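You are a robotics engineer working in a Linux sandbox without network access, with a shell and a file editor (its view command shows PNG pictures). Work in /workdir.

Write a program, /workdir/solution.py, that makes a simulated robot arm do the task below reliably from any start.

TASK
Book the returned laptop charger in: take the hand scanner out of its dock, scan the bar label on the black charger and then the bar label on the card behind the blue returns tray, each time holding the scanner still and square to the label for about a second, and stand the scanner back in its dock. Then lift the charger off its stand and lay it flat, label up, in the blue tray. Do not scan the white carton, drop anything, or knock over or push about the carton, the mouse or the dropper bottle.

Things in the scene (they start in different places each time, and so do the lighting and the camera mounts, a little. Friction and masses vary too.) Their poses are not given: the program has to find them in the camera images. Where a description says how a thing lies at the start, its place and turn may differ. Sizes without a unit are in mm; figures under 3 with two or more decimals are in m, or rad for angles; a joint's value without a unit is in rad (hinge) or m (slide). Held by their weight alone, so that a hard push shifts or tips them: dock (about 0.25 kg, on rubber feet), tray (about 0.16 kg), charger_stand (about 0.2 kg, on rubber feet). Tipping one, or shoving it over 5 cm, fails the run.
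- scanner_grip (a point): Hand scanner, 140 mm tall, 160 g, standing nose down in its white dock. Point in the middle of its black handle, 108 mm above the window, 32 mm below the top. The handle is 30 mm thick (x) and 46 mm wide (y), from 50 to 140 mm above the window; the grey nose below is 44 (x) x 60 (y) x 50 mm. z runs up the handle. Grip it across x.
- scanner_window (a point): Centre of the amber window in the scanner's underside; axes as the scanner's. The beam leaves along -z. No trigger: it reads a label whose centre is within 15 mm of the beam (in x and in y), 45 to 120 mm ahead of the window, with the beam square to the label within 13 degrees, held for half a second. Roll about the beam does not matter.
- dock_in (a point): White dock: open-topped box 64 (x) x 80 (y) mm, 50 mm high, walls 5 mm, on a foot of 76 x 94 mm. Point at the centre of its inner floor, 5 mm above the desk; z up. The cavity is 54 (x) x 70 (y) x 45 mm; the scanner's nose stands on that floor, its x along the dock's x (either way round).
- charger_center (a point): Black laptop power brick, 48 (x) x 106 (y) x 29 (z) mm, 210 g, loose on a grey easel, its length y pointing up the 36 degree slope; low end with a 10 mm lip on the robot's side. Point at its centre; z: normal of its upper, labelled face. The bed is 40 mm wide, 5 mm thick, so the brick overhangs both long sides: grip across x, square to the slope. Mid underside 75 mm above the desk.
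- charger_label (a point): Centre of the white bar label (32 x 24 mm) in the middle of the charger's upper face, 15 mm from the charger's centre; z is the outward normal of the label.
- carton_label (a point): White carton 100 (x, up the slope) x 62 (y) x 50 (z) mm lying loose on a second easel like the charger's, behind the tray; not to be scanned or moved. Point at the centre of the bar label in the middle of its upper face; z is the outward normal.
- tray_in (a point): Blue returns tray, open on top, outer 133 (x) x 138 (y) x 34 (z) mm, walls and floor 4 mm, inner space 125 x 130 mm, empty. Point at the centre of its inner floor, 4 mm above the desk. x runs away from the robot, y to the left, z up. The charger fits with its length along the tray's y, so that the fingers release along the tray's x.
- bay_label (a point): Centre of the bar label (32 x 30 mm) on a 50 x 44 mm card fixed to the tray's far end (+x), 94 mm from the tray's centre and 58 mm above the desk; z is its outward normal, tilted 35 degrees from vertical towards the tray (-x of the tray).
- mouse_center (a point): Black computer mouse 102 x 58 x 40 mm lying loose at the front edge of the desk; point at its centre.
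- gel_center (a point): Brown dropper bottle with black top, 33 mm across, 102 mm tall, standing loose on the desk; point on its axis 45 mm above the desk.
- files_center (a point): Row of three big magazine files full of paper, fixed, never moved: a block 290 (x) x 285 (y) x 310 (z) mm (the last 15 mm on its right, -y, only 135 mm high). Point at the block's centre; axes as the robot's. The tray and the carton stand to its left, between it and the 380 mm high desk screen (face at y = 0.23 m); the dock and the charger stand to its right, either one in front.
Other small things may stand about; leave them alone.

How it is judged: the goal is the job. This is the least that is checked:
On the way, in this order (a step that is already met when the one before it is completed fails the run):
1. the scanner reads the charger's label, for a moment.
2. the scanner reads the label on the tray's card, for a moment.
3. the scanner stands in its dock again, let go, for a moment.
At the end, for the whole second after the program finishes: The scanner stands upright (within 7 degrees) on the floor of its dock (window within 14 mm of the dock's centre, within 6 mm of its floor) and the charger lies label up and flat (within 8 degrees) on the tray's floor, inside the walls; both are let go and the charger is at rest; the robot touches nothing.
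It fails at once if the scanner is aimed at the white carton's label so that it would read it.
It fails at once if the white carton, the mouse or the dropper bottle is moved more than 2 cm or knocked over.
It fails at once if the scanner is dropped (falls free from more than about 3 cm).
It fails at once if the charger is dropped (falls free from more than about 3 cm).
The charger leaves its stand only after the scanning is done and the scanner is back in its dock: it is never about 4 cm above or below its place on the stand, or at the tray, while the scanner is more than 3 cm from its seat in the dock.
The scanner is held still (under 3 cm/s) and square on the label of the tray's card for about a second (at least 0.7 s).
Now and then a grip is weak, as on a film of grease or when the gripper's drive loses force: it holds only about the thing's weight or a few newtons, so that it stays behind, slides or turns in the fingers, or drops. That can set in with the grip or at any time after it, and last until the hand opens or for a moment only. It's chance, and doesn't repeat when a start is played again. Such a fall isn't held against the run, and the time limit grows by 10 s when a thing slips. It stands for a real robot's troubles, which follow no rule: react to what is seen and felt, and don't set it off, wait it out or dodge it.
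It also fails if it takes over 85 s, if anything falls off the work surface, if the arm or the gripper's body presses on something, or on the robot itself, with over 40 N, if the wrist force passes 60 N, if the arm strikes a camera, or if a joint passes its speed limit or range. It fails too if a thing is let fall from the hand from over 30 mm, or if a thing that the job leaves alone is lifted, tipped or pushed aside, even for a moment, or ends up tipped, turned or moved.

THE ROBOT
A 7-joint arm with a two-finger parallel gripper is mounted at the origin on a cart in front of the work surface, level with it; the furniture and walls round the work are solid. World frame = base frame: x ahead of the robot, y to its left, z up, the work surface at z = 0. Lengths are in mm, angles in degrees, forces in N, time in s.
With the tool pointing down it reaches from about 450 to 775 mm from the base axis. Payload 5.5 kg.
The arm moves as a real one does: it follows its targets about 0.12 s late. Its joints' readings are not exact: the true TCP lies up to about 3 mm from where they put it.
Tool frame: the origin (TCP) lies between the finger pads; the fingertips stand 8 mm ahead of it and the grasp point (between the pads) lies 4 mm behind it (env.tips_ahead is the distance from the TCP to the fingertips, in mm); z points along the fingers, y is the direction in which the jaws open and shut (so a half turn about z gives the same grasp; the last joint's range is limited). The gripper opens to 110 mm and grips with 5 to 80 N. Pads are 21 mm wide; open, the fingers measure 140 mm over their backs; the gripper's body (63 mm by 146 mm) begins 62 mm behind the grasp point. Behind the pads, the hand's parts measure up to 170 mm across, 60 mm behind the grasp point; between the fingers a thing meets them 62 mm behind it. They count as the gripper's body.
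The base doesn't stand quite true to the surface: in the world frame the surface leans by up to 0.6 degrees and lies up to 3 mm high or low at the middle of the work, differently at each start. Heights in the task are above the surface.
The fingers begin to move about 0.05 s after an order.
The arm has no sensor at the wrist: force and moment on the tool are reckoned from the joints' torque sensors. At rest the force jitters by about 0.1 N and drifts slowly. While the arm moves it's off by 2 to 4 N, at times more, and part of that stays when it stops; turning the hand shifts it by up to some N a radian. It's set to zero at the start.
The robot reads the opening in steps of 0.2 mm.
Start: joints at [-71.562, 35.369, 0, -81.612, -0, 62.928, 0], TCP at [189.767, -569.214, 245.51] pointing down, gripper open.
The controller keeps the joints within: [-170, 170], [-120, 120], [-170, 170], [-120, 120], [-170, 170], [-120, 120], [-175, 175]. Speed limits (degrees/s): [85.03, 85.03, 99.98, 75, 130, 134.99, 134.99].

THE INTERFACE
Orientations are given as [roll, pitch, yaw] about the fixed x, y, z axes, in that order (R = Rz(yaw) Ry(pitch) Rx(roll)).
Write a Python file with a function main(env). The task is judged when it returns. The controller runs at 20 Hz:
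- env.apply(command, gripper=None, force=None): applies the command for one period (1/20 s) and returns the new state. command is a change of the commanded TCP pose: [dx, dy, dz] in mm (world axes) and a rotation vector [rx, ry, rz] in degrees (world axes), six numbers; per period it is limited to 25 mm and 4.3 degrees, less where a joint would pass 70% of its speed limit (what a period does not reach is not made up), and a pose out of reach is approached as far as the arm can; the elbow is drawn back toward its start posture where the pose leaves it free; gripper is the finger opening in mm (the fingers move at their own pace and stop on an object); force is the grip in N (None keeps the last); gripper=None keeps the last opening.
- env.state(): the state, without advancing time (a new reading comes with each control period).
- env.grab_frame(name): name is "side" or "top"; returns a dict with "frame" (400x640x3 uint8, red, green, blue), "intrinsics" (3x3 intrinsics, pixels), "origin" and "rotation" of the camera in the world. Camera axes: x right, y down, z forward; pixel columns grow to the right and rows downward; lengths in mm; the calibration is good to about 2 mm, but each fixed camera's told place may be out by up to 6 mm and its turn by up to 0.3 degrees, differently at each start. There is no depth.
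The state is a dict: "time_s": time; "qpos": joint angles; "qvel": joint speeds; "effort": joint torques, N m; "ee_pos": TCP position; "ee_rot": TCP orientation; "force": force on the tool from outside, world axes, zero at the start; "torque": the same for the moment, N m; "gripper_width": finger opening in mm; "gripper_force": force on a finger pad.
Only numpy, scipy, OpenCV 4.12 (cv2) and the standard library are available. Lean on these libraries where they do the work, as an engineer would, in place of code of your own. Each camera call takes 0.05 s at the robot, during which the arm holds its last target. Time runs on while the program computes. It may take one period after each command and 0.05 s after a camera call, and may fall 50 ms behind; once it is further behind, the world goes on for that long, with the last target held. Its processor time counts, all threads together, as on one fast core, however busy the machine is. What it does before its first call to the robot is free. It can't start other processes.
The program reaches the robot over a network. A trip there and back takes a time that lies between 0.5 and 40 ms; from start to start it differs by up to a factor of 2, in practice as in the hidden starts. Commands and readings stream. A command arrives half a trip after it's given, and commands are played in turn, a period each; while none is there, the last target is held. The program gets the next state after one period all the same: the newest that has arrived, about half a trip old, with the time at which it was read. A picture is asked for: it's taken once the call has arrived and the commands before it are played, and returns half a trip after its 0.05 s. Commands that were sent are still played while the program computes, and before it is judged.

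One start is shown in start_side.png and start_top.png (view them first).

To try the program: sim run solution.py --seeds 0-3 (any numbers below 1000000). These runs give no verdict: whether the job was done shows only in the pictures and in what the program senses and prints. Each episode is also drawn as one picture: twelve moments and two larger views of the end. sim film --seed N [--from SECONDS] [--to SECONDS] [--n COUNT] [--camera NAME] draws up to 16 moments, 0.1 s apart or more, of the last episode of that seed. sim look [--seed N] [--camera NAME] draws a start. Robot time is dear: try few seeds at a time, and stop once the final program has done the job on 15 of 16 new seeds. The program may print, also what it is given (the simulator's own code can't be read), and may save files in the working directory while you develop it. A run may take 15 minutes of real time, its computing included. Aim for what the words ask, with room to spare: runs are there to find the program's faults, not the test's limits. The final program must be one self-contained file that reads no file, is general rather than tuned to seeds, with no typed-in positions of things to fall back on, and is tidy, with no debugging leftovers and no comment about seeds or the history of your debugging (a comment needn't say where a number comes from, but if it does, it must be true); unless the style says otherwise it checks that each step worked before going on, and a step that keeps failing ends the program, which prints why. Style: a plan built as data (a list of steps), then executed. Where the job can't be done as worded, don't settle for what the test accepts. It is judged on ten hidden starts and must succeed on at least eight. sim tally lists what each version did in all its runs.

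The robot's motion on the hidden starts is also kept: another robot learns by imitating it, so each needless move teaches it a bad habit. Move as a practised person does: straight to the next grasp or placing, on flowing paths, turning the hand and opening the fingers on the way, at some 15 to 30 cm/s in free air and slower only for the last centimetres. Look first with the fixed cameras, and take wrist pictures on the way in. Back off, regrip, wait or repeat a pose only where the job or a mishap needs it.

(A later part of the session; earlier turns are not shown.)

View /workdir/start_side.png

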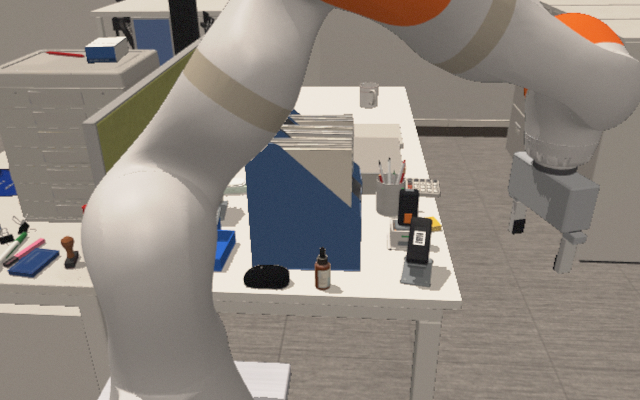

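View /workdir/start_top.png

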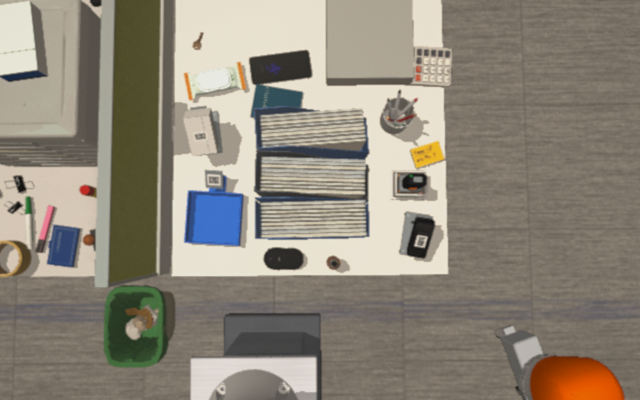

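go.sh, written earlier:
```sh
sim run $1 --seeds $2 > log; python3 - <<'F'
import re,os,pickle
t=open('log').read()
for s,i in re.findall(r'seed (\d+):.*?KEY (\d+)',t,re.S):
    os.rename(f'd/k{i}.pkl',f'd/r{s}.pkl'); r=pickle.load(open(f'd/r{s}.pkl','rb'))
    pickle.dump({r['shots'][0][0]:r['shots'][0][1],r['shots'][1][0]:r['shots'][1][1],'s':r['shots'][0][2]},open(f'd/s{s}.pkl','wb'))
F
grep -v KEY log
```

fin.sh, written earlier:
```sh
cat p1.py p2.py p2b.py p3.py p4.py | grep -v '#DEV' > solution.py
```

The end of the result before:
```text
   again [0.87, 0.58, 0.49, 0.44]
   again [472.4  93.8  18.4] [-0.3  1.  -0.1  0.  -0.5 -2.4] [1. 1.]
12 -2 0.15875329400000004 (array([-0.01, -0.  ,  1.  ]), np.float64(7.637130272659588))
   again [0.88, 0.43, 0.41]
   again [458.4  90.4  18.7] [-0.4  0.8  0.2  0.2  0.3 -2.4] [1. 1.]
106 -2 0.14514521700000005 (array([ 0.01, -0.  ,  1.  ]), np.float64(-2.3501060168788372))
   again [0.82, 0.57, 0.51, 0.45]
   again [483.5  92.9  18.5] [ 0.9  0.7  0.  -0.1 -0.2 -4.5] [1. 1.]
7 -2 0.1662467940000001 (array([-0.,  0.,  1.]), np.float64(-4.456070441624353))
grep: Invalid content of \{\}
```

```bash
cd /workdir; ls; wc -l c?.txt; cat c?.txt | grep -v 'along 0 roll 0.*{}' | head -80; cat fin.sh go.sh
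```

```bash
cd /workdir; sh fin.sh; cat solution.py | head -520
```

```text
base4.py
c1.txt
c2.txt
c3.txt
c4.txt
cap.py
cap2.py
chk.py
chk2.py
clr.py
d
dev.py
ed.py
f1.py
f2.py
f3.py
face.py
fc.py
fin.sh
go.sh
log
mk.sh
mont.py
old
p1.py
p2.py
p2b.py
p3.py
p4.py
pics
probe.py
redock.py
s.png
shots.py
sl.py
solution.py
start_side.png
start_top.png
t.png
util.py
vis.py
wr.py
wrap.py
y.png
   24 c1.txt
   24 c2.txt
   24 c3.txt
   24 c4.txt
   96 total
0 sc [ 421. -420.] -22 ch [ 570. -370.] -5 tr [438.  80.] along 21 roll 6 reach 424-722 t 23.7 {('take the charger', 'body/low'): 8}
1 sc [ 555. -378.] -5 ch [ 417. -367.] -25 tr [464.  80.] along 0 roll 3 reach 423-747 t 25.3 {}
2 sc [ 420. -420.] -0 ch [ 537. -367.] -25 tr [530. 122.] along 28 roll 18 reach 434-728 t 24.3 {('scan the charger', 'load/files'): 8, ("scan the tray's card", 'load/files'): 9, ('take the charger', 'body/scanner'): 5}
6 sc [ 475. -378.] 6 ch [ 602. -367.] -25 tr [457.  83.] along 14 roll 18 reach 429-732 t 23.6 {('scan the charger', 'load/files'): 8}
10 sc [ 415. -420.] -22 ch [ 537. -462.] 25 tr [438. 112.] along 7 roll 0 reach 424-733 t 23.9 {}
11 sc [ 598. -420.] -22 ch [ 443. -367.] -25 tr [465. 112.] along 0 roll 9 reach 423-774 t 26.6 {('take the charger', 'fing/low'): 9}
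12 sc [ 480. -384.] -22 ch [ 602. -396.] -25 tr [438.  96.] along 0 roll 12 reach 424-724 t 23.9 {}
18 sc [ 415. -378.] -22 ch [ 584. -404.] 25 tr [438. 113.] along 0 roll 0 reach 424-726 t 23.9 {('take the charger', 'fing/scanner'): 9}
20 sc [ 415. -420.] -22 ch [ 602. -367.] -25 tr [530. 122.] along 21 roll 18 reach 434-721 t 24.2 {('scan the charger', 'body/files'): 7, ('scan the charger', 'load/files'): 8, ("scan the tray's card", 'body/files'): 8, ("scan the tray's card", 'load/files'): 9, ('take the charger', 'wrist/files'): 9}
1 sc [ 592. -378.] 20 ch [ 454. -367.] -25 tr [530. 117.] along 0 roll 15 reach 434-800 t 26.9 {}
6 sc [ 430. -391.] 20 ch [ 602. -396.] -25 tr [438.  80.] along 0 roll 12 reach 423-729 t 23.1 {}
8 sc [ 415. -408.] 18 ch [ 566. -367.] -25 tr [490.  83.] along 14 roll 18 reach 434-731 t 23.3 {}
14 sc [ 420. -378.] 9 ch [ 537. -382.] -19 tr [438.  80.] along 14 roll 9 reach 423-725 t 23.4 {('take the charger', 'body/low'): 9}
15 sc [ 598. -409.] -22 ch [ 417. -367.] -25 tr [442. 122.] along 0 roll 9 reach 424-767 t 26.2 {}
16 sc [ 415. -405.] -22 ch [ 595. -381.] -25 tr [495.  80.] along 0 roll 15 reach 434-720 t 23.6 {('take the charger', 'body/low'): 8}
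20 sc [ 415. -401.] -22 ch [ 549. -367.] -25 tr [443.  80.] along 7 roll 18 reach 425-719 t 23.6 {('take the charger', 'body/files'): 8}
22 sc [ 415. -378.] 20 ch [ 537. -384.] -10 tr [525.  80.] along 0 roll 9 reach 434-725 t 23.4 {}
2 sc [ 420. -420.] -6 ch [ 537. -367.] -25 tr [524.  80.] along 21 roll 15 reach 434-727 t 23.8 {('take the charger', 'body/files'): 8}
6 sc [ 415. -378.] -17 ch [ 537. -367.] -25 tr [530. 110.] along 14 roll 18 reach 434-719 t 24.0 {('take the charger', 'body/files'): 8}
7 sc [ 592. -405.] -22 ch [ 454. -396.] -25 tr [530.  80.] along 0 roll 3 reach 434-760 t 25.7 {}
8 sc [ 451. -403.] -22 ch [ 569. -367.] -25 tr [474. 122.] along 21 roll 18 reach 432-724 t 24.2 {('take the charger', 'body/scanner'): 8}
9 sc [ 592. -420.] 17 ch [ 454. -381.] -25 tr [515.  80.] along 0 roll 6 reach 432-802 t 26.4 {}
14 sc [ 440. -420.] -0 ch [ 557. -381.] -25 tr [530. 122.] along 28 roll 15 reach 434-733 t 24.4 {('take the charger', 'body/scanner'): 9}
15 sc [ 592. -378.] 15 ch [ 454. -396.] -25 tr [530. 122.] along 0 roll 3 reach 434-800 t 27.2 {}
17 sc [ 592. -420.] -5 ch [ 452. -370.] -6 tr [530. 122.] along 0 roll 3 reach 434-799 t 26.7 {}
18 sc [ 418. -378.] 20 ch [ 538. -369.] -14 tr [438.  80.] along 7 roll 12 reach 423-725 t 23.4 {('take the charger', 'body/low'): 8}
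23 sc [ 592. -389.] -22 ch [ 454. -367.] -25 tr [530. 122.] along 0 roll 15 reach 422-751 t 26.2 {}
0 sc [ 480. -378.] 20 ch [ 598. -398.] -16 tr [438. 122.] along 7 roll 6 reach 421-737 t 23.9 {('take the charger', 'wrist/files'): 8}
1 sc [ 598. -378.] 20 ch [ 454. -367.] -25 tr [525.  80.] along 0 roll 15 reach 434-804 t 26.6 {}
4 sc [ 415. -420.] -10 ch [ 537. -462.] 25 tr [438. 122.] along 7 roll 0 reach 425-744 t 23.9 {('take the charger', 'body/scanner'): 9}
6 sc [ 415. -398.] -18 ch [ 537. -375.] 25 tr [484. 122.] along 0 roll 0 reach 434-721 t 23.9 {('take the charger', 'fing/scanner'): 9}
10 sc [ 459. -378.] -22 ch [ 576. -373.] 17 tr [438. 122.] along 0 roll 0 reach 424-722 t 23.9 {('take the charger', 'body/scanner'): 9}
11 sc [ 596. -420.] -22 ch [ 420. -381.] -25 tr [503. 115.] along 7 roll 0 reach 420-772 t 26.8 {}
12 sc [ 419. -378.] -19 ch [ 537. -372.] 10 tr [468. 122.] along 0 roll 3 reach 432-717 t 24.1 {}
14 sc [ 415. -378.] 20 ch [ 578. -381.] -25 tr [530.  93.] along 7 roll 15 reach 434-725 t 23.4 {('take the charger', 'body/low'): 8}
18 sc [ 461. -420.] 20 ch [ 602. -398.] -12 tr [438.  80.] along 0 roll 3 reach 423-744 t 23.4 {}
19 sc [ 598. -420.] -22 ch [ 429. -367.] -25 tr [454. 122.] along 0 roll 6 reach 423-774 t 26.9 {}
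cat p1.py p2.py p2b.py p3.py p4.py | grep -v '#DEV' > solution.py
sim run $1 --seeds $2 > log; python3 - <<'F'
import re,os,pickle
t=open('log').read()
for s,i in re.findall(r'seed (\d+):.*?KEY (\d+)',t,re.S):
    os.rename(f'd/k{i}.pkl',f'd/r{s}.pkl'); r=pickle.load(open(f'd/r{s}.pkl','rb'))
    pickle.dump({r['shots'][0][0]:r['shots'][0][1],r['shots'][1][0]:r['shots'][1][1],'s':r['shots'][0][2]},open(f'd/s{s}.pkl','wb'))
F
grep -v KEY log
```

```text
"""Book a returned charger in: scan it and the tray's card, dock the scanner, lay the charger in the tray.

Lengths are in mm, angles in degrees, and poses are 4x4 matrices in the robot's base frame.
"""
from collections import Counter, deque, namedtuple
from itertools import product

import cv2
import numpy as np
from scipy.ndimage import gaussian_filter1d, map_coordinates
from scipy.spatial.transform import Rotation

cv2.setNumThreads(1)


class Failure(Exception):
    """The job cannot go on; the message says why."""


class Mishap(Exception):
    """A step did not work, but may be tried again."""


class Lost(Mishap):
    """The thing is not in the fingers, or not where it was put."""


class Loose(Mishap):
    """The grip has slackened just as the thing was lifted."""


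class Slipped(Mishap):
    """The scanner has slid or turned in the fingers."""


# ---------------------------------------------------------------- geometry

def shift(x=0.0, y=0.0, z=0.0):
    pose = np.eye(4)
    pose[:3, 3] = x, y, z
    return pose


def turn(x=0.0, y=0.0, z=0.0):
    """Pose of a rotation vector."""
    pose = np.eye(4)
    pose[:3, :3] = cv2.Rodrigues(np.radians([x, y, z], dtype=float))[0]
    return pose


def standing(x, y, yaw, z=0.0):
    return shift(x, y, z) @ turn(z=yaw)


def raised(pose, height):
    return shift(z=height) @ pose


def pose_from(position, roll_pitch_yaw):
    pose = shift(*position)
    pose[:3, :3] = Rotation.from_euler("xyz", roll_pitch_yaw, degrees=True).as_matrix()
    return pose


def rotation_between(a, b):
    """Rotation vector, in world axes, that turns pose a into pose b."""
    return Rotation.from_matrix(b[:3, :3] @ a[:3, :3].T).as_rotvec(degrees=True)


def heading_of(pose):
    return np.degrees(np.arctan2(pose[1, 0], pose[0, 0]))


def moved(pose, points):
    return np.asarray(points, float) @ pose[:3, :3].T + pose[:3, 3]


def lattice(x, y, z, at=np.eye(4)):
    """Points that fill a box centred on a pose."""
    return moved(at, list(product(*(np.linspace(-size / 2, size / 2, int(size / 16) + 2) for size in (x, y, z)))))


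def box(x, y, z, at=np.eye(4)):
    """Corners of a box (or of a rectangle, if one size is zero) centred on a pose."""
    return moved(at, np.unique(list(product((-x / 2, x / 2), (-y / 2, y / 2), (-z / 2, z / 2))), axis=0))


inv = np.linalg.inv

# ---------------------------------------------------------------- shapes of the things

# A convex part whose outline shows in a picture: corners of its core, radius of its rounded edges,
# its shade against what surrounds it, and the picture's channel that shows this best.
Part = namedtuple("Part", "corners radius shade channel", defaults=("value",))
DARK, EITHER, BRIGHT = 1, 0, -1

SCANNER_GRIP = 106.0
SCANNER_TOP = 140.0
BAND_HEIGHT = 41.0
DOCK_FLOOR = 5.0
HANDLE = Part(box(14, 30, 75, shift(z=94)), 7.6, DARK)
DOCK_MOUTH = Part(box(54, 70, 0, shift(z=45)), 0.0, DARK)
CAP = Part(box(14, 22, 0, shift(z=SCANNER_TOP)), 0.0, BRIGHT)
SCANNER_BODY = np.vstack([lattice(44, 60, 50, shift(z=25)), lattice(30, 46, 90, shift(z=95))])

CHARGER_SLOPE = 36.0
CHARGER_BODY = box(48, 106, 29)
CHARGER_LABEL = shift(z=15)
ON_EASEL = shift(z=75) @ turn(z=-90) @ turn(x=CHARGER_SLOPE) @ shift(z=14.5)
BRICK = Part(box(36, 94, 17), 5.2, DARK)
BRICK_LABEL = Part(box(24, 32, 0, CHARGER_LABEL), 1.0, BRIGHT)

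TRAY_FLOOR = 4.0
CARD_LABEL = shift(94, 0, 58) @ turn(y=-35)
TRAY = Part(box(133, 138, 34, shift(z=17)), -0.4, DARK, "red")

FILES_SIZE = np.array([290.0, 285.0, 310.0])
FILES_BLOCKS = [(shift(0, 7.5, 155), (290, 270, 310)), (shift(z=67.5), (290, 285, 135))]     # centre and size
FILES_SPINES = Part(np.array([[-125.0, 123, 310], [125, 123, 310]]), 0.0, DARK, "red")     # their upper edge
SCREEN_Y = 230.0

# Parts of the robot itself, which show how far the cameras' told poses are out.
PLATE_FRONT = np.array([[149.2, 145, 0], [149.2, -145, 0]])
PLATE_LEFT = np.array([[145.0, 159, 0], [50, 159, 0]])
PAD = Part(box(22, 0, 27, shift(z=-4)), 0.0, DARK)


# ---------------------------------------------------------------- seeing

class Picture:
    """One camera frame with its pose, corrected by an estimated error (shift, rotation vector)."""

    def __init__(self, shot, error=np.zeros(6)):
        self.colour = shot["frame"].astype(np.float32)
        self.red, self.green, self.blue = cv2.split(self.colour)
        self.value = np.maximum(np.maximum(self.red, self.green), self.blue)
        self.intrinsics = np.asarray(shot["intrinsics"], float)
        self.told = pose_from(shot["origin"], shot["rotation"])
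        self.correct(error)

    def correct(self, error):
        self.pose = shift(*error[:3]) @ self.told @ turn(*error[3:])

    def project(self, points):
        seen = (np.asarray(points, float) - self.pose[:3, 3]) @ (self.pose[:3, :3] @ self.intrinsics.T)
        return seen[..., :2] / seen[..., 2:]

    def pixels_per_mm(self, points):
        return self.intrinsics[0, 0] / ((points - self.pose[:3, 3]) @ self.pose[:3, 2])

    def level_view(self, image, xs, ys, z):
        """The image resampled on the level plane at height z: rows along xs, columns along ys."""
        x, y = np.meshgrid(xs, ys, indexing="ij")
        uv = self.project(np.dstack([x, y, np.full(x.shape, z)])).astype(np.float32)
        return cv2.remap(image, uv[..., 0], uv[..., 1], cv2.INTER_LINEAR, borderMode=cv2.BORDER_REPLICATE)

    def covers(self, corners, pixels, margin):
        """Which pixels lie within margin of the outline of these corners, or inside it."""
        hull = cv2.convexHull(self.project(corners).astype(np.float32))
        return np.array([cv2.pointPolygonTest(hull, (float(u), float(v)), True) > -margin for u, v in pixels], bool)


EDGE_SPACING = 3.0     # pixels between samples of an outline
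MIN_CONTRAST = 5.0     # grey levels per pixel


class Outline:
    """Samples along the outline of a part, as one picture sees it at a pose."""

    def __init__(self, picture, part, pose, hidden_by=()):
        self.picture, self.part = picture, part
        uv = picture.project(moved(pose, part.corners))
        ring = cv2.convexHull(uv.astype(np.float32), returnPoints=False).ravel()
        sides = [(0, 1)] if len(uv) == 2 else zip(ring, np.roll(ring, -1))
        points, normals = [np.empty((0, 3))], [np.empty((0, 2))]
        for a, b in sides:
            along = uv[b] - uv[a]
            length = np.hypot(*along)
            count = int(length / EDGE_SPACING)
            if count:
                share = (np.arange(count)[:, None] + 1.0) / (count + 1)
                points.append(part.corners[a] + share * (part.corners[b] - part.corners[a]))
                normals.append(np.tile([along[1] / length, -along[0] / length], (count, 1)))
        self.points, self.normals = np.vstack(points), np.vstack(normals)
        for corners in hidden_by:
            self.keep(~picture.covers(corners, self.pixels(pose), 1.5))

    def keep(self, chosen):
        self.points, self.normals = self.points[chosen], self.normals[chosen]

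    def pixels(self, pose):
        world = moved(pose, self.points)
        grow = self.part.radius * self.picture.pixels_per_mm(world)
        return self.picture.project(world) + grow[:, None] * self.normals

    def slopes(self, pose, offsets):
        """Contrast of the expected kind across the outline, at these offsets from each sample."""
        along = self.normals[:, ::-1] * [-1, 1]
        at = (self.pixels(pose)[:, None, None] + offsets[None, :, None, None] * self.normals[:, None, None]
              + np.array([-1.0, 0, 1])[:, None] * along[:, None, None])
        image, across = getattr(self.picture, self.part.channel), 0.6 * self.normals[:, None, None]
        outer, inner = (map_coordinates(image, [uv[..., 1], uv[..., 0]], order=1, mode="nearest").mean(2)
                        for uv in (at + across, at - across))
        slope = (outer - inner) / 1.2
        return slope * self.part.shade if self.part.shade else np.abs(slope)

    def snap(self, pose, reach):
        """Find the picture's edge within reach pixels of each sample; returns the share found."""
        offsets = np.arange(-reach - 1, reach + 1.01, 0.25)
        slope = gaussian_filter1d(self.slopes(pose, offsets), 1.5, axis=1)
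        peaks = (slope >= np.roll(slope, 1, 1)) & (slope >= np.roll(slope, -1, 1)) & (np.abs(offsets) <= reach)
        best = np.argmax(peaks * slope * np.exp(-0.5 * (offsets / reach) ** 2), axis=1)
        rows = np.arange(len(best))
        found = peaks[rows, best] & (slope[rows, best] > MIN_CONTRAST)
        weight = np.clip(slope - 0.6 * slope[rows, best, None], 0, None) * (np.abs(offsets - offsets[best, None]) <= 1)
        offset = (weight @ offsets) / np.maximum(weight.sum(1), 1e-9)
        self.edges = (self.pixels(pose) + offset[:, None] * self.normals)[found]
        self.keep(found)
        return found.mean() if len(found) else 0.0

    def misfit(self, pose):
        return np.sum((self.pixels(pose) - self.edges) * self.normals, axis=1)


GRID_STEP = 2.0
EDGE_NOISE = 0.4       # pixels


def fit_edges(model, spread, reaches):
    """Fit a model's parameters, which start at zero and are expected within spread, to the pictures' edges.

    model(parameters) gives {name: (picture, part, pose, hidden_by)}.
    Returns the parameters and, by name, the share of each outline that lies on an edge.
    """
    estimate = np.zeros(len(spread))
    for reach in reaches:
        start = model(estimate)
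        outlines = {name: Outline(*view) for name, view in start.items()}
        found = {name: outlines[name].snap(view[2], reach) for name, view in start.items()}

        def misfits(parameters):
            return [outlines[name].misfit(view[2]) for name, view in model(parameters).items()]

        base = np.concatenate(misfits(estimate))
        jacobian = np.array([np.concatenate(misfits(estimate + 0.01 * step)) - base
                             for step in np.diag(spread)]).T / 0.01
        change = np.zeros(len(spread))
        for scale in np.geomspace(max(reach, 2.0), 0.6, 8):
            weight = 1 / (1 + ((base + jacobian @ change) / scale) ** 2) / EDGE_NOISE ** 2
            change = -np.linalg.solve(jacobian.T * weight @ jacobian + np.eye(len(spread)),
                                      jacobian.T * weight @ base + estimate / spread)
        estimate = estimate + change * spread
    fitting = {name: found[name] * np.mean(np.abs(misfit) < 1) if len(misfit) else 0.0
               for name, misfit in zip(outlines, misfits(estimate))}
    return estimate, fitting


def grid_axes(low, high):
    return [np.arange(a, b, GRID_STEP) for a, b in zip(low, high)]


def match_from_above(top, image, low, high, height, layers, yaws, border=0.0):
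    """Best place (x, y, yaw) and score, between low and high, for a pattern seen from above.

    The pattern is given as layers (corners in the thing's frame, shade 0..1) on a ground of shade 0;
    only the pixels within border of it count.
    """
    xs, ys = grid_axes(low, high)
    view = top.level_view(image, xs, ys, height)
    middle = shift(xs.mean(), ys.mean())
    eye = top.pose[:3, 3]
    best = (-np.inf, None)
    for yaw in yaws:
        flat = []
        for corners, _ in layers:
            rays = moved(middle @ turn(z=yaw), corners) - eye
            flat.append((eye + rays * (height - eye[2]) / rays[:, 2:] - middle[:3, 3])[:, :2] / GRID_STEP)
        half = np.ceil(np.abs(np.vstack(flat)).max(0) + border / GRID_STEP + 1).astype(int)
        pattern, mask = np.zeros((2, *(2 * half + 1)), np.uint8)
        for points, (_, shade) in zip(flat, layers):
            hull = cv2.convexHull(np.round(16 * (points + half)[:, ::-1]).astype(np.int32))
            cv2.fillConvexPoly(pattern, hull, int(255 * shade), cv2.LINE_AA, 4)
            cv2.fillConvexPoly(mask, hull, 1, cv2.LINE_8, 4)
        mask = cv2.dilate(mask, np.ones((2 * int(border / GRID_STEP) + 1,) * 2, np.uint8)).astype(np.float32)
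        pattern = cv2.GaussianBlur(pattern.astype(np.float32), (0, 0), 0.7)
        pattern = (pattern - (pattern * mask).sum() / mask.sum()) * mask
        sums = [cv2.matchTemplate(a, b, cv2.TM_CCORR) for a, b in ((view, pattern), (view, mask), (view ** 2, mask))]
        variance = np.maximum(sums[2] - sums[1] ** 2 / mask.sum(), 0) + mask.sum() * MIN_CONTRAST ** 2
        scores = sums[0] / np.sqrt(variance) / np.linalg.norm(pattern)
        row, column = np.unravel_index(np.argmax(scores), scores.shape)
        if scores[row, column] > best[0]:
            best = (scores[row, column], np.array([xs[row + half[0]], ys[column + half[1]], yaw]))
    return best[1], best[0]


def find_files(top):
    """Rough centre (x, y) of the magazine files, from the stripes that their paper shows from above."""
    xs, ys = grid_axes((300, -600), (900, 230))
    view = top.level_view(top.red, xs, ys, FILES_SIZE[2] - 10)
    stripes = np.abs(cv2.Sobel(view, cv2.CV_32F, 0, 2)) - np.abs(cv2.Sobel(view, cv2.CV_32F, 2, 0))
    score = cv2.blur(np.clip(stripes, -20, 20), (int(220 / GRID_STEP), int(270 / GRID_STEP)))
    row, column = np.unravel_index(np.argmax(score), score.shape)
    return np.array([xs[row], ys[column]])


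def darkness(top):
    return -40 * np.log(top.value + 10)


def blueness(top):
    return np.clip(top.blue - top.red, 0, 60)


SCANNER_PATTERN = [(DOCK_MOUTH.corners, 0.35), (box(26, 42, 88, shift(z=95)), 1.0), (CAP.corners, 0.25)]
CHARGER_PATTERN = [(box(46, 102, 25), 1.0), (BRICK_LABEL.corners, 0.0), (box(13, 24, 0, CHARGER_LABEL), 0.35)]


Scene = namedtuple("Scene", "scanner charger tray files errors")


def survey(top, side, hand, opening):
    """Locate the things, and the cameras' errors, in one joint fit to both pictures."""
    files = find_files(top)
    right = (300, -600), (780, files[1] - 100)
    left = (300, files[1] + 100), (750, 260)
    on_easel = [(moved(ON_EASEL, corners), shade) for corners, shade in CHARGER_PATTERN]
    rough = {
        "scanner": match_from_above(top, darkness(top), *right, 130, SCANNER_PATTERN, range(-40, 41, 5), 4),
        "charger": match_from_above(top, darkness(top), *right, 95, on_easel, range(-40, 41, 5), 4),
        "tray": match_from_above(top, blueness(top), *left, 25, [(TRAY.corners, 1.0)], range(-24, 25, 4), 10),
    }
    for name, (_, score) in rough.items():
        if score < 0.5:
            raise Failure(f"the {name} cannot be found in the top picture")
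    far_side = np.sign(hand[:3, 1] @ side.pose[:3, 2])
    pad = hand @ shift(y=far_side * opening / 2)

    def plate(error):
        top.correct(error)
        return {"plate front": (top, Part(PLATE_FRONT, 0.0, BRIGHT), np.eye(4), ()),
                "plate left": (top, Part(PLATE_LEFT, 0.0, EITHER), np.eye(4), ())}

    def finger(error, hand_error=np.zeros(3)):
        side.correct(error)
        return {"pad": (side, PAD, shift(*hand_error) @ pad, ())}

    camera_spread = [3.0, 3.0, 3.0, 0.13, 0.13, 0.13]
    told_top = top.pose
    top_error, _ = fit_edges(plate, np.array(camera_spread), (6, 2))
    side_error, _ = fit_edges(finger, np.array(camera_spread), (5, 2))
    places = {}     # the rough places, as the corrected top camera sees them
    for name, (place, _) in rough.items():
        ray = top.pose[:3, :3] @ told_top[:3, :3].T @ (np.array([*place[:2], 80]) - told_top[:3, 3])
        places[name] = np.array([*(top.pose[:3, 3] + ray * (80 - top.pose[2, 3]) / ray[2])[:2], place[2]])

    # Parameters p: errors of the top camera (0:6), the side camera (6:12) and the hand (12:15); x, y and yaw of the
    # scanner (15:18), the charger (18:21) and the tray (21:24); heights of the desk (24) and the charger on it (25).
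    def things(p):
        scanner = standing(*(places["scanner"] + p[15:18]), DOCK_FLOOR + p[24])
        charger = standing(*(places["charger"] + p[18:21]), p[24] + p[25]) @ ON_EASEL
        return scanner, charger, standing(*(places["tray"] + p[21:24]))

    def everything(p):
        scanner, charger, tray = things(p)
        handle, brick = box(30, 46, 90, scanner @ shift(z=95)), box(48, 106, 29, charger)
        before_scanner, before_charger = ((), (handle,)) if scanner[0, 3] < charger[0, 3] else ((brick,), ())
        return {**plate(top_error + p[:6]), **finger(side_error + p[6:12], p[12:15]),
                "handle": (top, HANDLE, scanner, ()), "cap": (top, CAP, scanner, ()),
                "dock": (top, DOCK_MOUTH, scanner, (handle,)),
                "handle from the side": (side, HANDLE, scanner, before_scanner),
                "brick": (top, BRICK, charger, ()), "label": (top, BRICK_LABEL, charger, ()),
                "brick from the side": (side, BRICK, charger, before_charger),
                "label from the side": (side, BRICK_LABEL, charger, before_charger),
                "tray": (top, TRAY, tray, ())}

    spread = np.array(camera_spread * 2 + [1.0] * 3 + [10.0] * 9 + [2.5, 1.0])
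    p, fitting = fit_edges(everything, spread, (4, 2.5, 1.5, 1.5))
    for name in ("handle", "brick", "label", "tray"):
        if fitting[name] < 0.4:
            raise Failure(f"the outline of the {name} does not fit the top picture")
    errors = {"top": top_error + p[:6], "side": side_error + p[6:12]}
    top.correct(errors["top"])
    change, _ = fit_edges(lambda dy: {"spines": (top, FILES_SPINES, shift(files[0], files[1] + dy[0]), ())},
                          np.array([12.0]), (12, 4, 2))
    return Scene(*things(p), files + [0, change[0]], errors)


def orange_marks():
    """Points on the scanner's orange band and trigger, each with two plain points beside it and its face's normal."""
    marks, up, down = [], (0, 0, 7), (0, 0, -7)
    for side in (-1, 1):
        marks += [((22.3 * side, y, BAND_HEIGHT), up, down, (side, 0, 0)) for y in range(-28, 29, 4)]
        marks += [((x, 30.3 * side, BAND_HEIGHT), up, down, (0, side, 0)) for x in range(-20, 21, 4)]
        marks += [((-17, 8 * side, z), (0, 5 * side, 0), (0, 8 * side, 0), (-1, 0, 0)) for z in (64, 69, 74, 79)]
    marks += [((-17, y, 63), (0, 0, -6), (0, 0, -9), (-1, 0, 0)) for y in (-6, 0, 6)]
    point, first, second, normal = np.array(marks, float).transpose(1, 0, 2)
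    return np.stack([point, point + first, point + second]), normal


ORANGE_MARKS, ORANGE_NORMALS = orange_marks()


def slip_poses(slips):
    """The scanner's displacements between the pads, from rows (sideways, upwards, angle) taken at its band."""
    sideways, upwards, angle = np.atleast_2d(slips).T
    poses = np.tile(np.eye(4), (len(angle), 1, 1))
    poses[:, :3, :3] = Rotation.from_euler("x", angle[:, None], degrees=True).as_matrix()
    poses[:, 1, 3], poses[:, 2, 3] = sideways, upwards + BAND_HEIGHT
    return poses @ shift(z=-BAND_HEIGHT)


def orange_scores(views, scanner, slips):
    """How many of the orange marks show in the views (picture, orangeness) for each slip from the scanner's pose."""
    total = np.zeros(len(slips))
    poses = scanner @ slip_poses(slips)
    for picture, orange in views:
        eye = moved(inv(scanner), picture.pose[:3, 3])
        marks = ORANGE_MARKS[:, ORANGE_NORMALS @ eye > 0.05 * np.linalg.norm(eye)].reshape(-1, 3)
        cameras = np.float32(picture.intrinsics @ inv(picture.pose)[:3] @ poses)
        u, v, depth = (cameras[:, row, :3] @ np.float32(marks.T) + cameras[:, row, 3:] for row in range(3))
        mark, first, second = np.split(cv2.remap(orange, u / depth, v / depth, cv2.INTER_LINEAR), 3, axis=1)
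        total += np.tanh(np.clip(mark - np.maximum(first, second), 0, None) / 0.12).sum(1)
    return total


def measure_slip(pictures, hand, grasp):
    """The held scanner's displacement between the pads, or None if it cannot be made out."""
    def grid(*axes):
        return np.stack(np.meshgrid(*axes), -1).reshape(-1, 3).astype(float)

    def orange(picture):
        red, green, blue = cv2.split(cv2.GaussianBlur(picture.colour, (3, 3), 0.6))
        return (2 * red - green - blue) / (red + green + blue + 60)

    def refined(slip):
        for step in (2.0, 0.8):
            slips = slip + step * grid(*[range(-2, 3)] * 3)
            scores = orange_scores(views, scanner, slips)
            slip = slips[np.argmax(scores)]
        return scores.max(), slip

    scanner, views = hand @ inv(grasp), [(picture, orange(picture)) for picture in pictures]
    side, up, angle = grid(range(-12, 13, 6), range(-42, 19, 3), range(-44, 45, 4)).T
    arm = SCANNER_GRIP - BAND_HEIGHT - np.minimum(up, 0) / 2
    slips = np.column_stack([side + arm * np.sin(np.radians(angle)), up + arm * (1 - np.cos(np.radians(angle))), angle])
    starts = [np.zeros(3), *slips[np.argsort(orange_scores(views, scanner, slips))[-3:]]]
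    score, slip = max(map(refined, starts), key=lambda found: found[0])
    if score < 13:
        return None
    gripper = [box(22, 16, 72, hand @ shift(y=y, z=-28)) for y in (-23, 23)] + [box(63, 146, 80, hand @ shift(z=-106))]

    def handle(p):
        return {i: (picture, HANDLE, scanner @ slip_poses(slip + p)[0], gripper) for i, picture in enumerate(pictures)}

    change, _ = fit_edges(handle, np.array([0.6, 0.4, 3.0]), (2, 1.5))
    return slip_poses(slip + change)[0]


def find_at_rest(pictures, files, pattern, parts, rests):
    """Pose of a thing that lies in one of the rests (low, high, pose at the origin, yaws); None if not seen."""
    top, side = pictures
    matches = []
    for low, high, rest, yaws in rests:
        layers = [(moved(rest, corners), shade) for corners, shade in pattern]
        place, score = match_from_above(top, darkness(top), low, high, layers[-1][0][:, 2].mean(), layers, yaws, 4)
        rough = standing(*place) @ rest
        if (rest[2, 3] > FILES_SIZE[2] / 2) == above_files(files, rough):
            matches.append((score, rough))
    score, rough = max(matches, key=lambda match: match[0], default=(0, None))
    if score < 0.5:
        return None
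    views = [top] if rough[1, 3] > files[1] + FILES_SIZE[1] / 2 else [top, side]

    def posed(p):
        return shift(*p[:3]) @ rough @ turn(*p[3:])

    def outlines(p):
        return {(i, j): (view, part, posed(p), ()) for i, view in enumerate(views) for j, part in enumerate(parts)}

    height, tilt = (10.0, 10.0) if above_files(files, rough) else (1.0, 1.0)     # the files' top is uneven
    p, fitting = fit_edges(outlines, np.array([6.0, 6.0, height, tilt, tilt, 6.0]), (4, 3, 2, 1.5))
    return posed(p) if min(fitting[0, 0], fitting[0, 1]) > 0.45 else None


def above_files(files, pose):
    return bool(np.all(np.abs(pose[:2, 3] - files) < FILES_SIZE[:2] / 2))


def find_scanner(pictures, scene):
    """The scanner standing in its dock."""
    seat = scene.scanner
    rest = (seat[:2, 3] - 85, seat[:2, 3] + 85, shift(z=seat[2, 3]), heading_of(seat) + np.arange(-10, 11, 5))
    return find_at_rest(pictures, scene.files, SCANNER_PATTERN, (HANDLE, CAP), [rest])


def find_charger(pictures, scene, anywhere):
    """The charger label up in the tray or, with anywhere, also on its stand, on the desk or on the files."""
    def flat(centre, reach, height):
        return centre - reach, centre + reach, shift(z=height + 14.5), range(-160, 20, 10)

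    stand = scene.charger[:2, 3]
    rests = [flat(scene.tray[:2, 3], 140, TRAY_FLOOR)]
    if anywhere:
        rests += [(stand - 100, stand + 100, ON_EASEL, heading_of(scene.charger) + 90 + np.arange(-10, 11, 5)),
                  flat(stand, 200, 0), flat(scene.files, 230, FILES_SIZE[2] - 5)]
    return find_at_rest(pictures, scene.files, CHARGER_PATTERN, (BRICK, BRICK_LABEL), rests)


# ---------------------------------------------------------------- moving

PERIOD = 0.05
SHOULDER = np.array([0.0, 0.0, 360.0])
UPPER_ARM, FOREARM, WRIST_TO_TCP = 420.0, 400.0, 275.5
EASY_REACH = 760.0
REACH = (420.0, 802.0)     # shoulder to wrist, a little inside what the elbow allows
JOINT_SPEEDS = 0.58 * np.array([85, 85, 75, 130, 135, 135])     # all joints but the third
TURN_SPEED = 75.0
ACCELERATION = 900.0
MM_PER_DEGREE = 3.0
FREE, NEAR, TOUCH = 290.0, 90.0, 25.0     # speeds, mm/s
```

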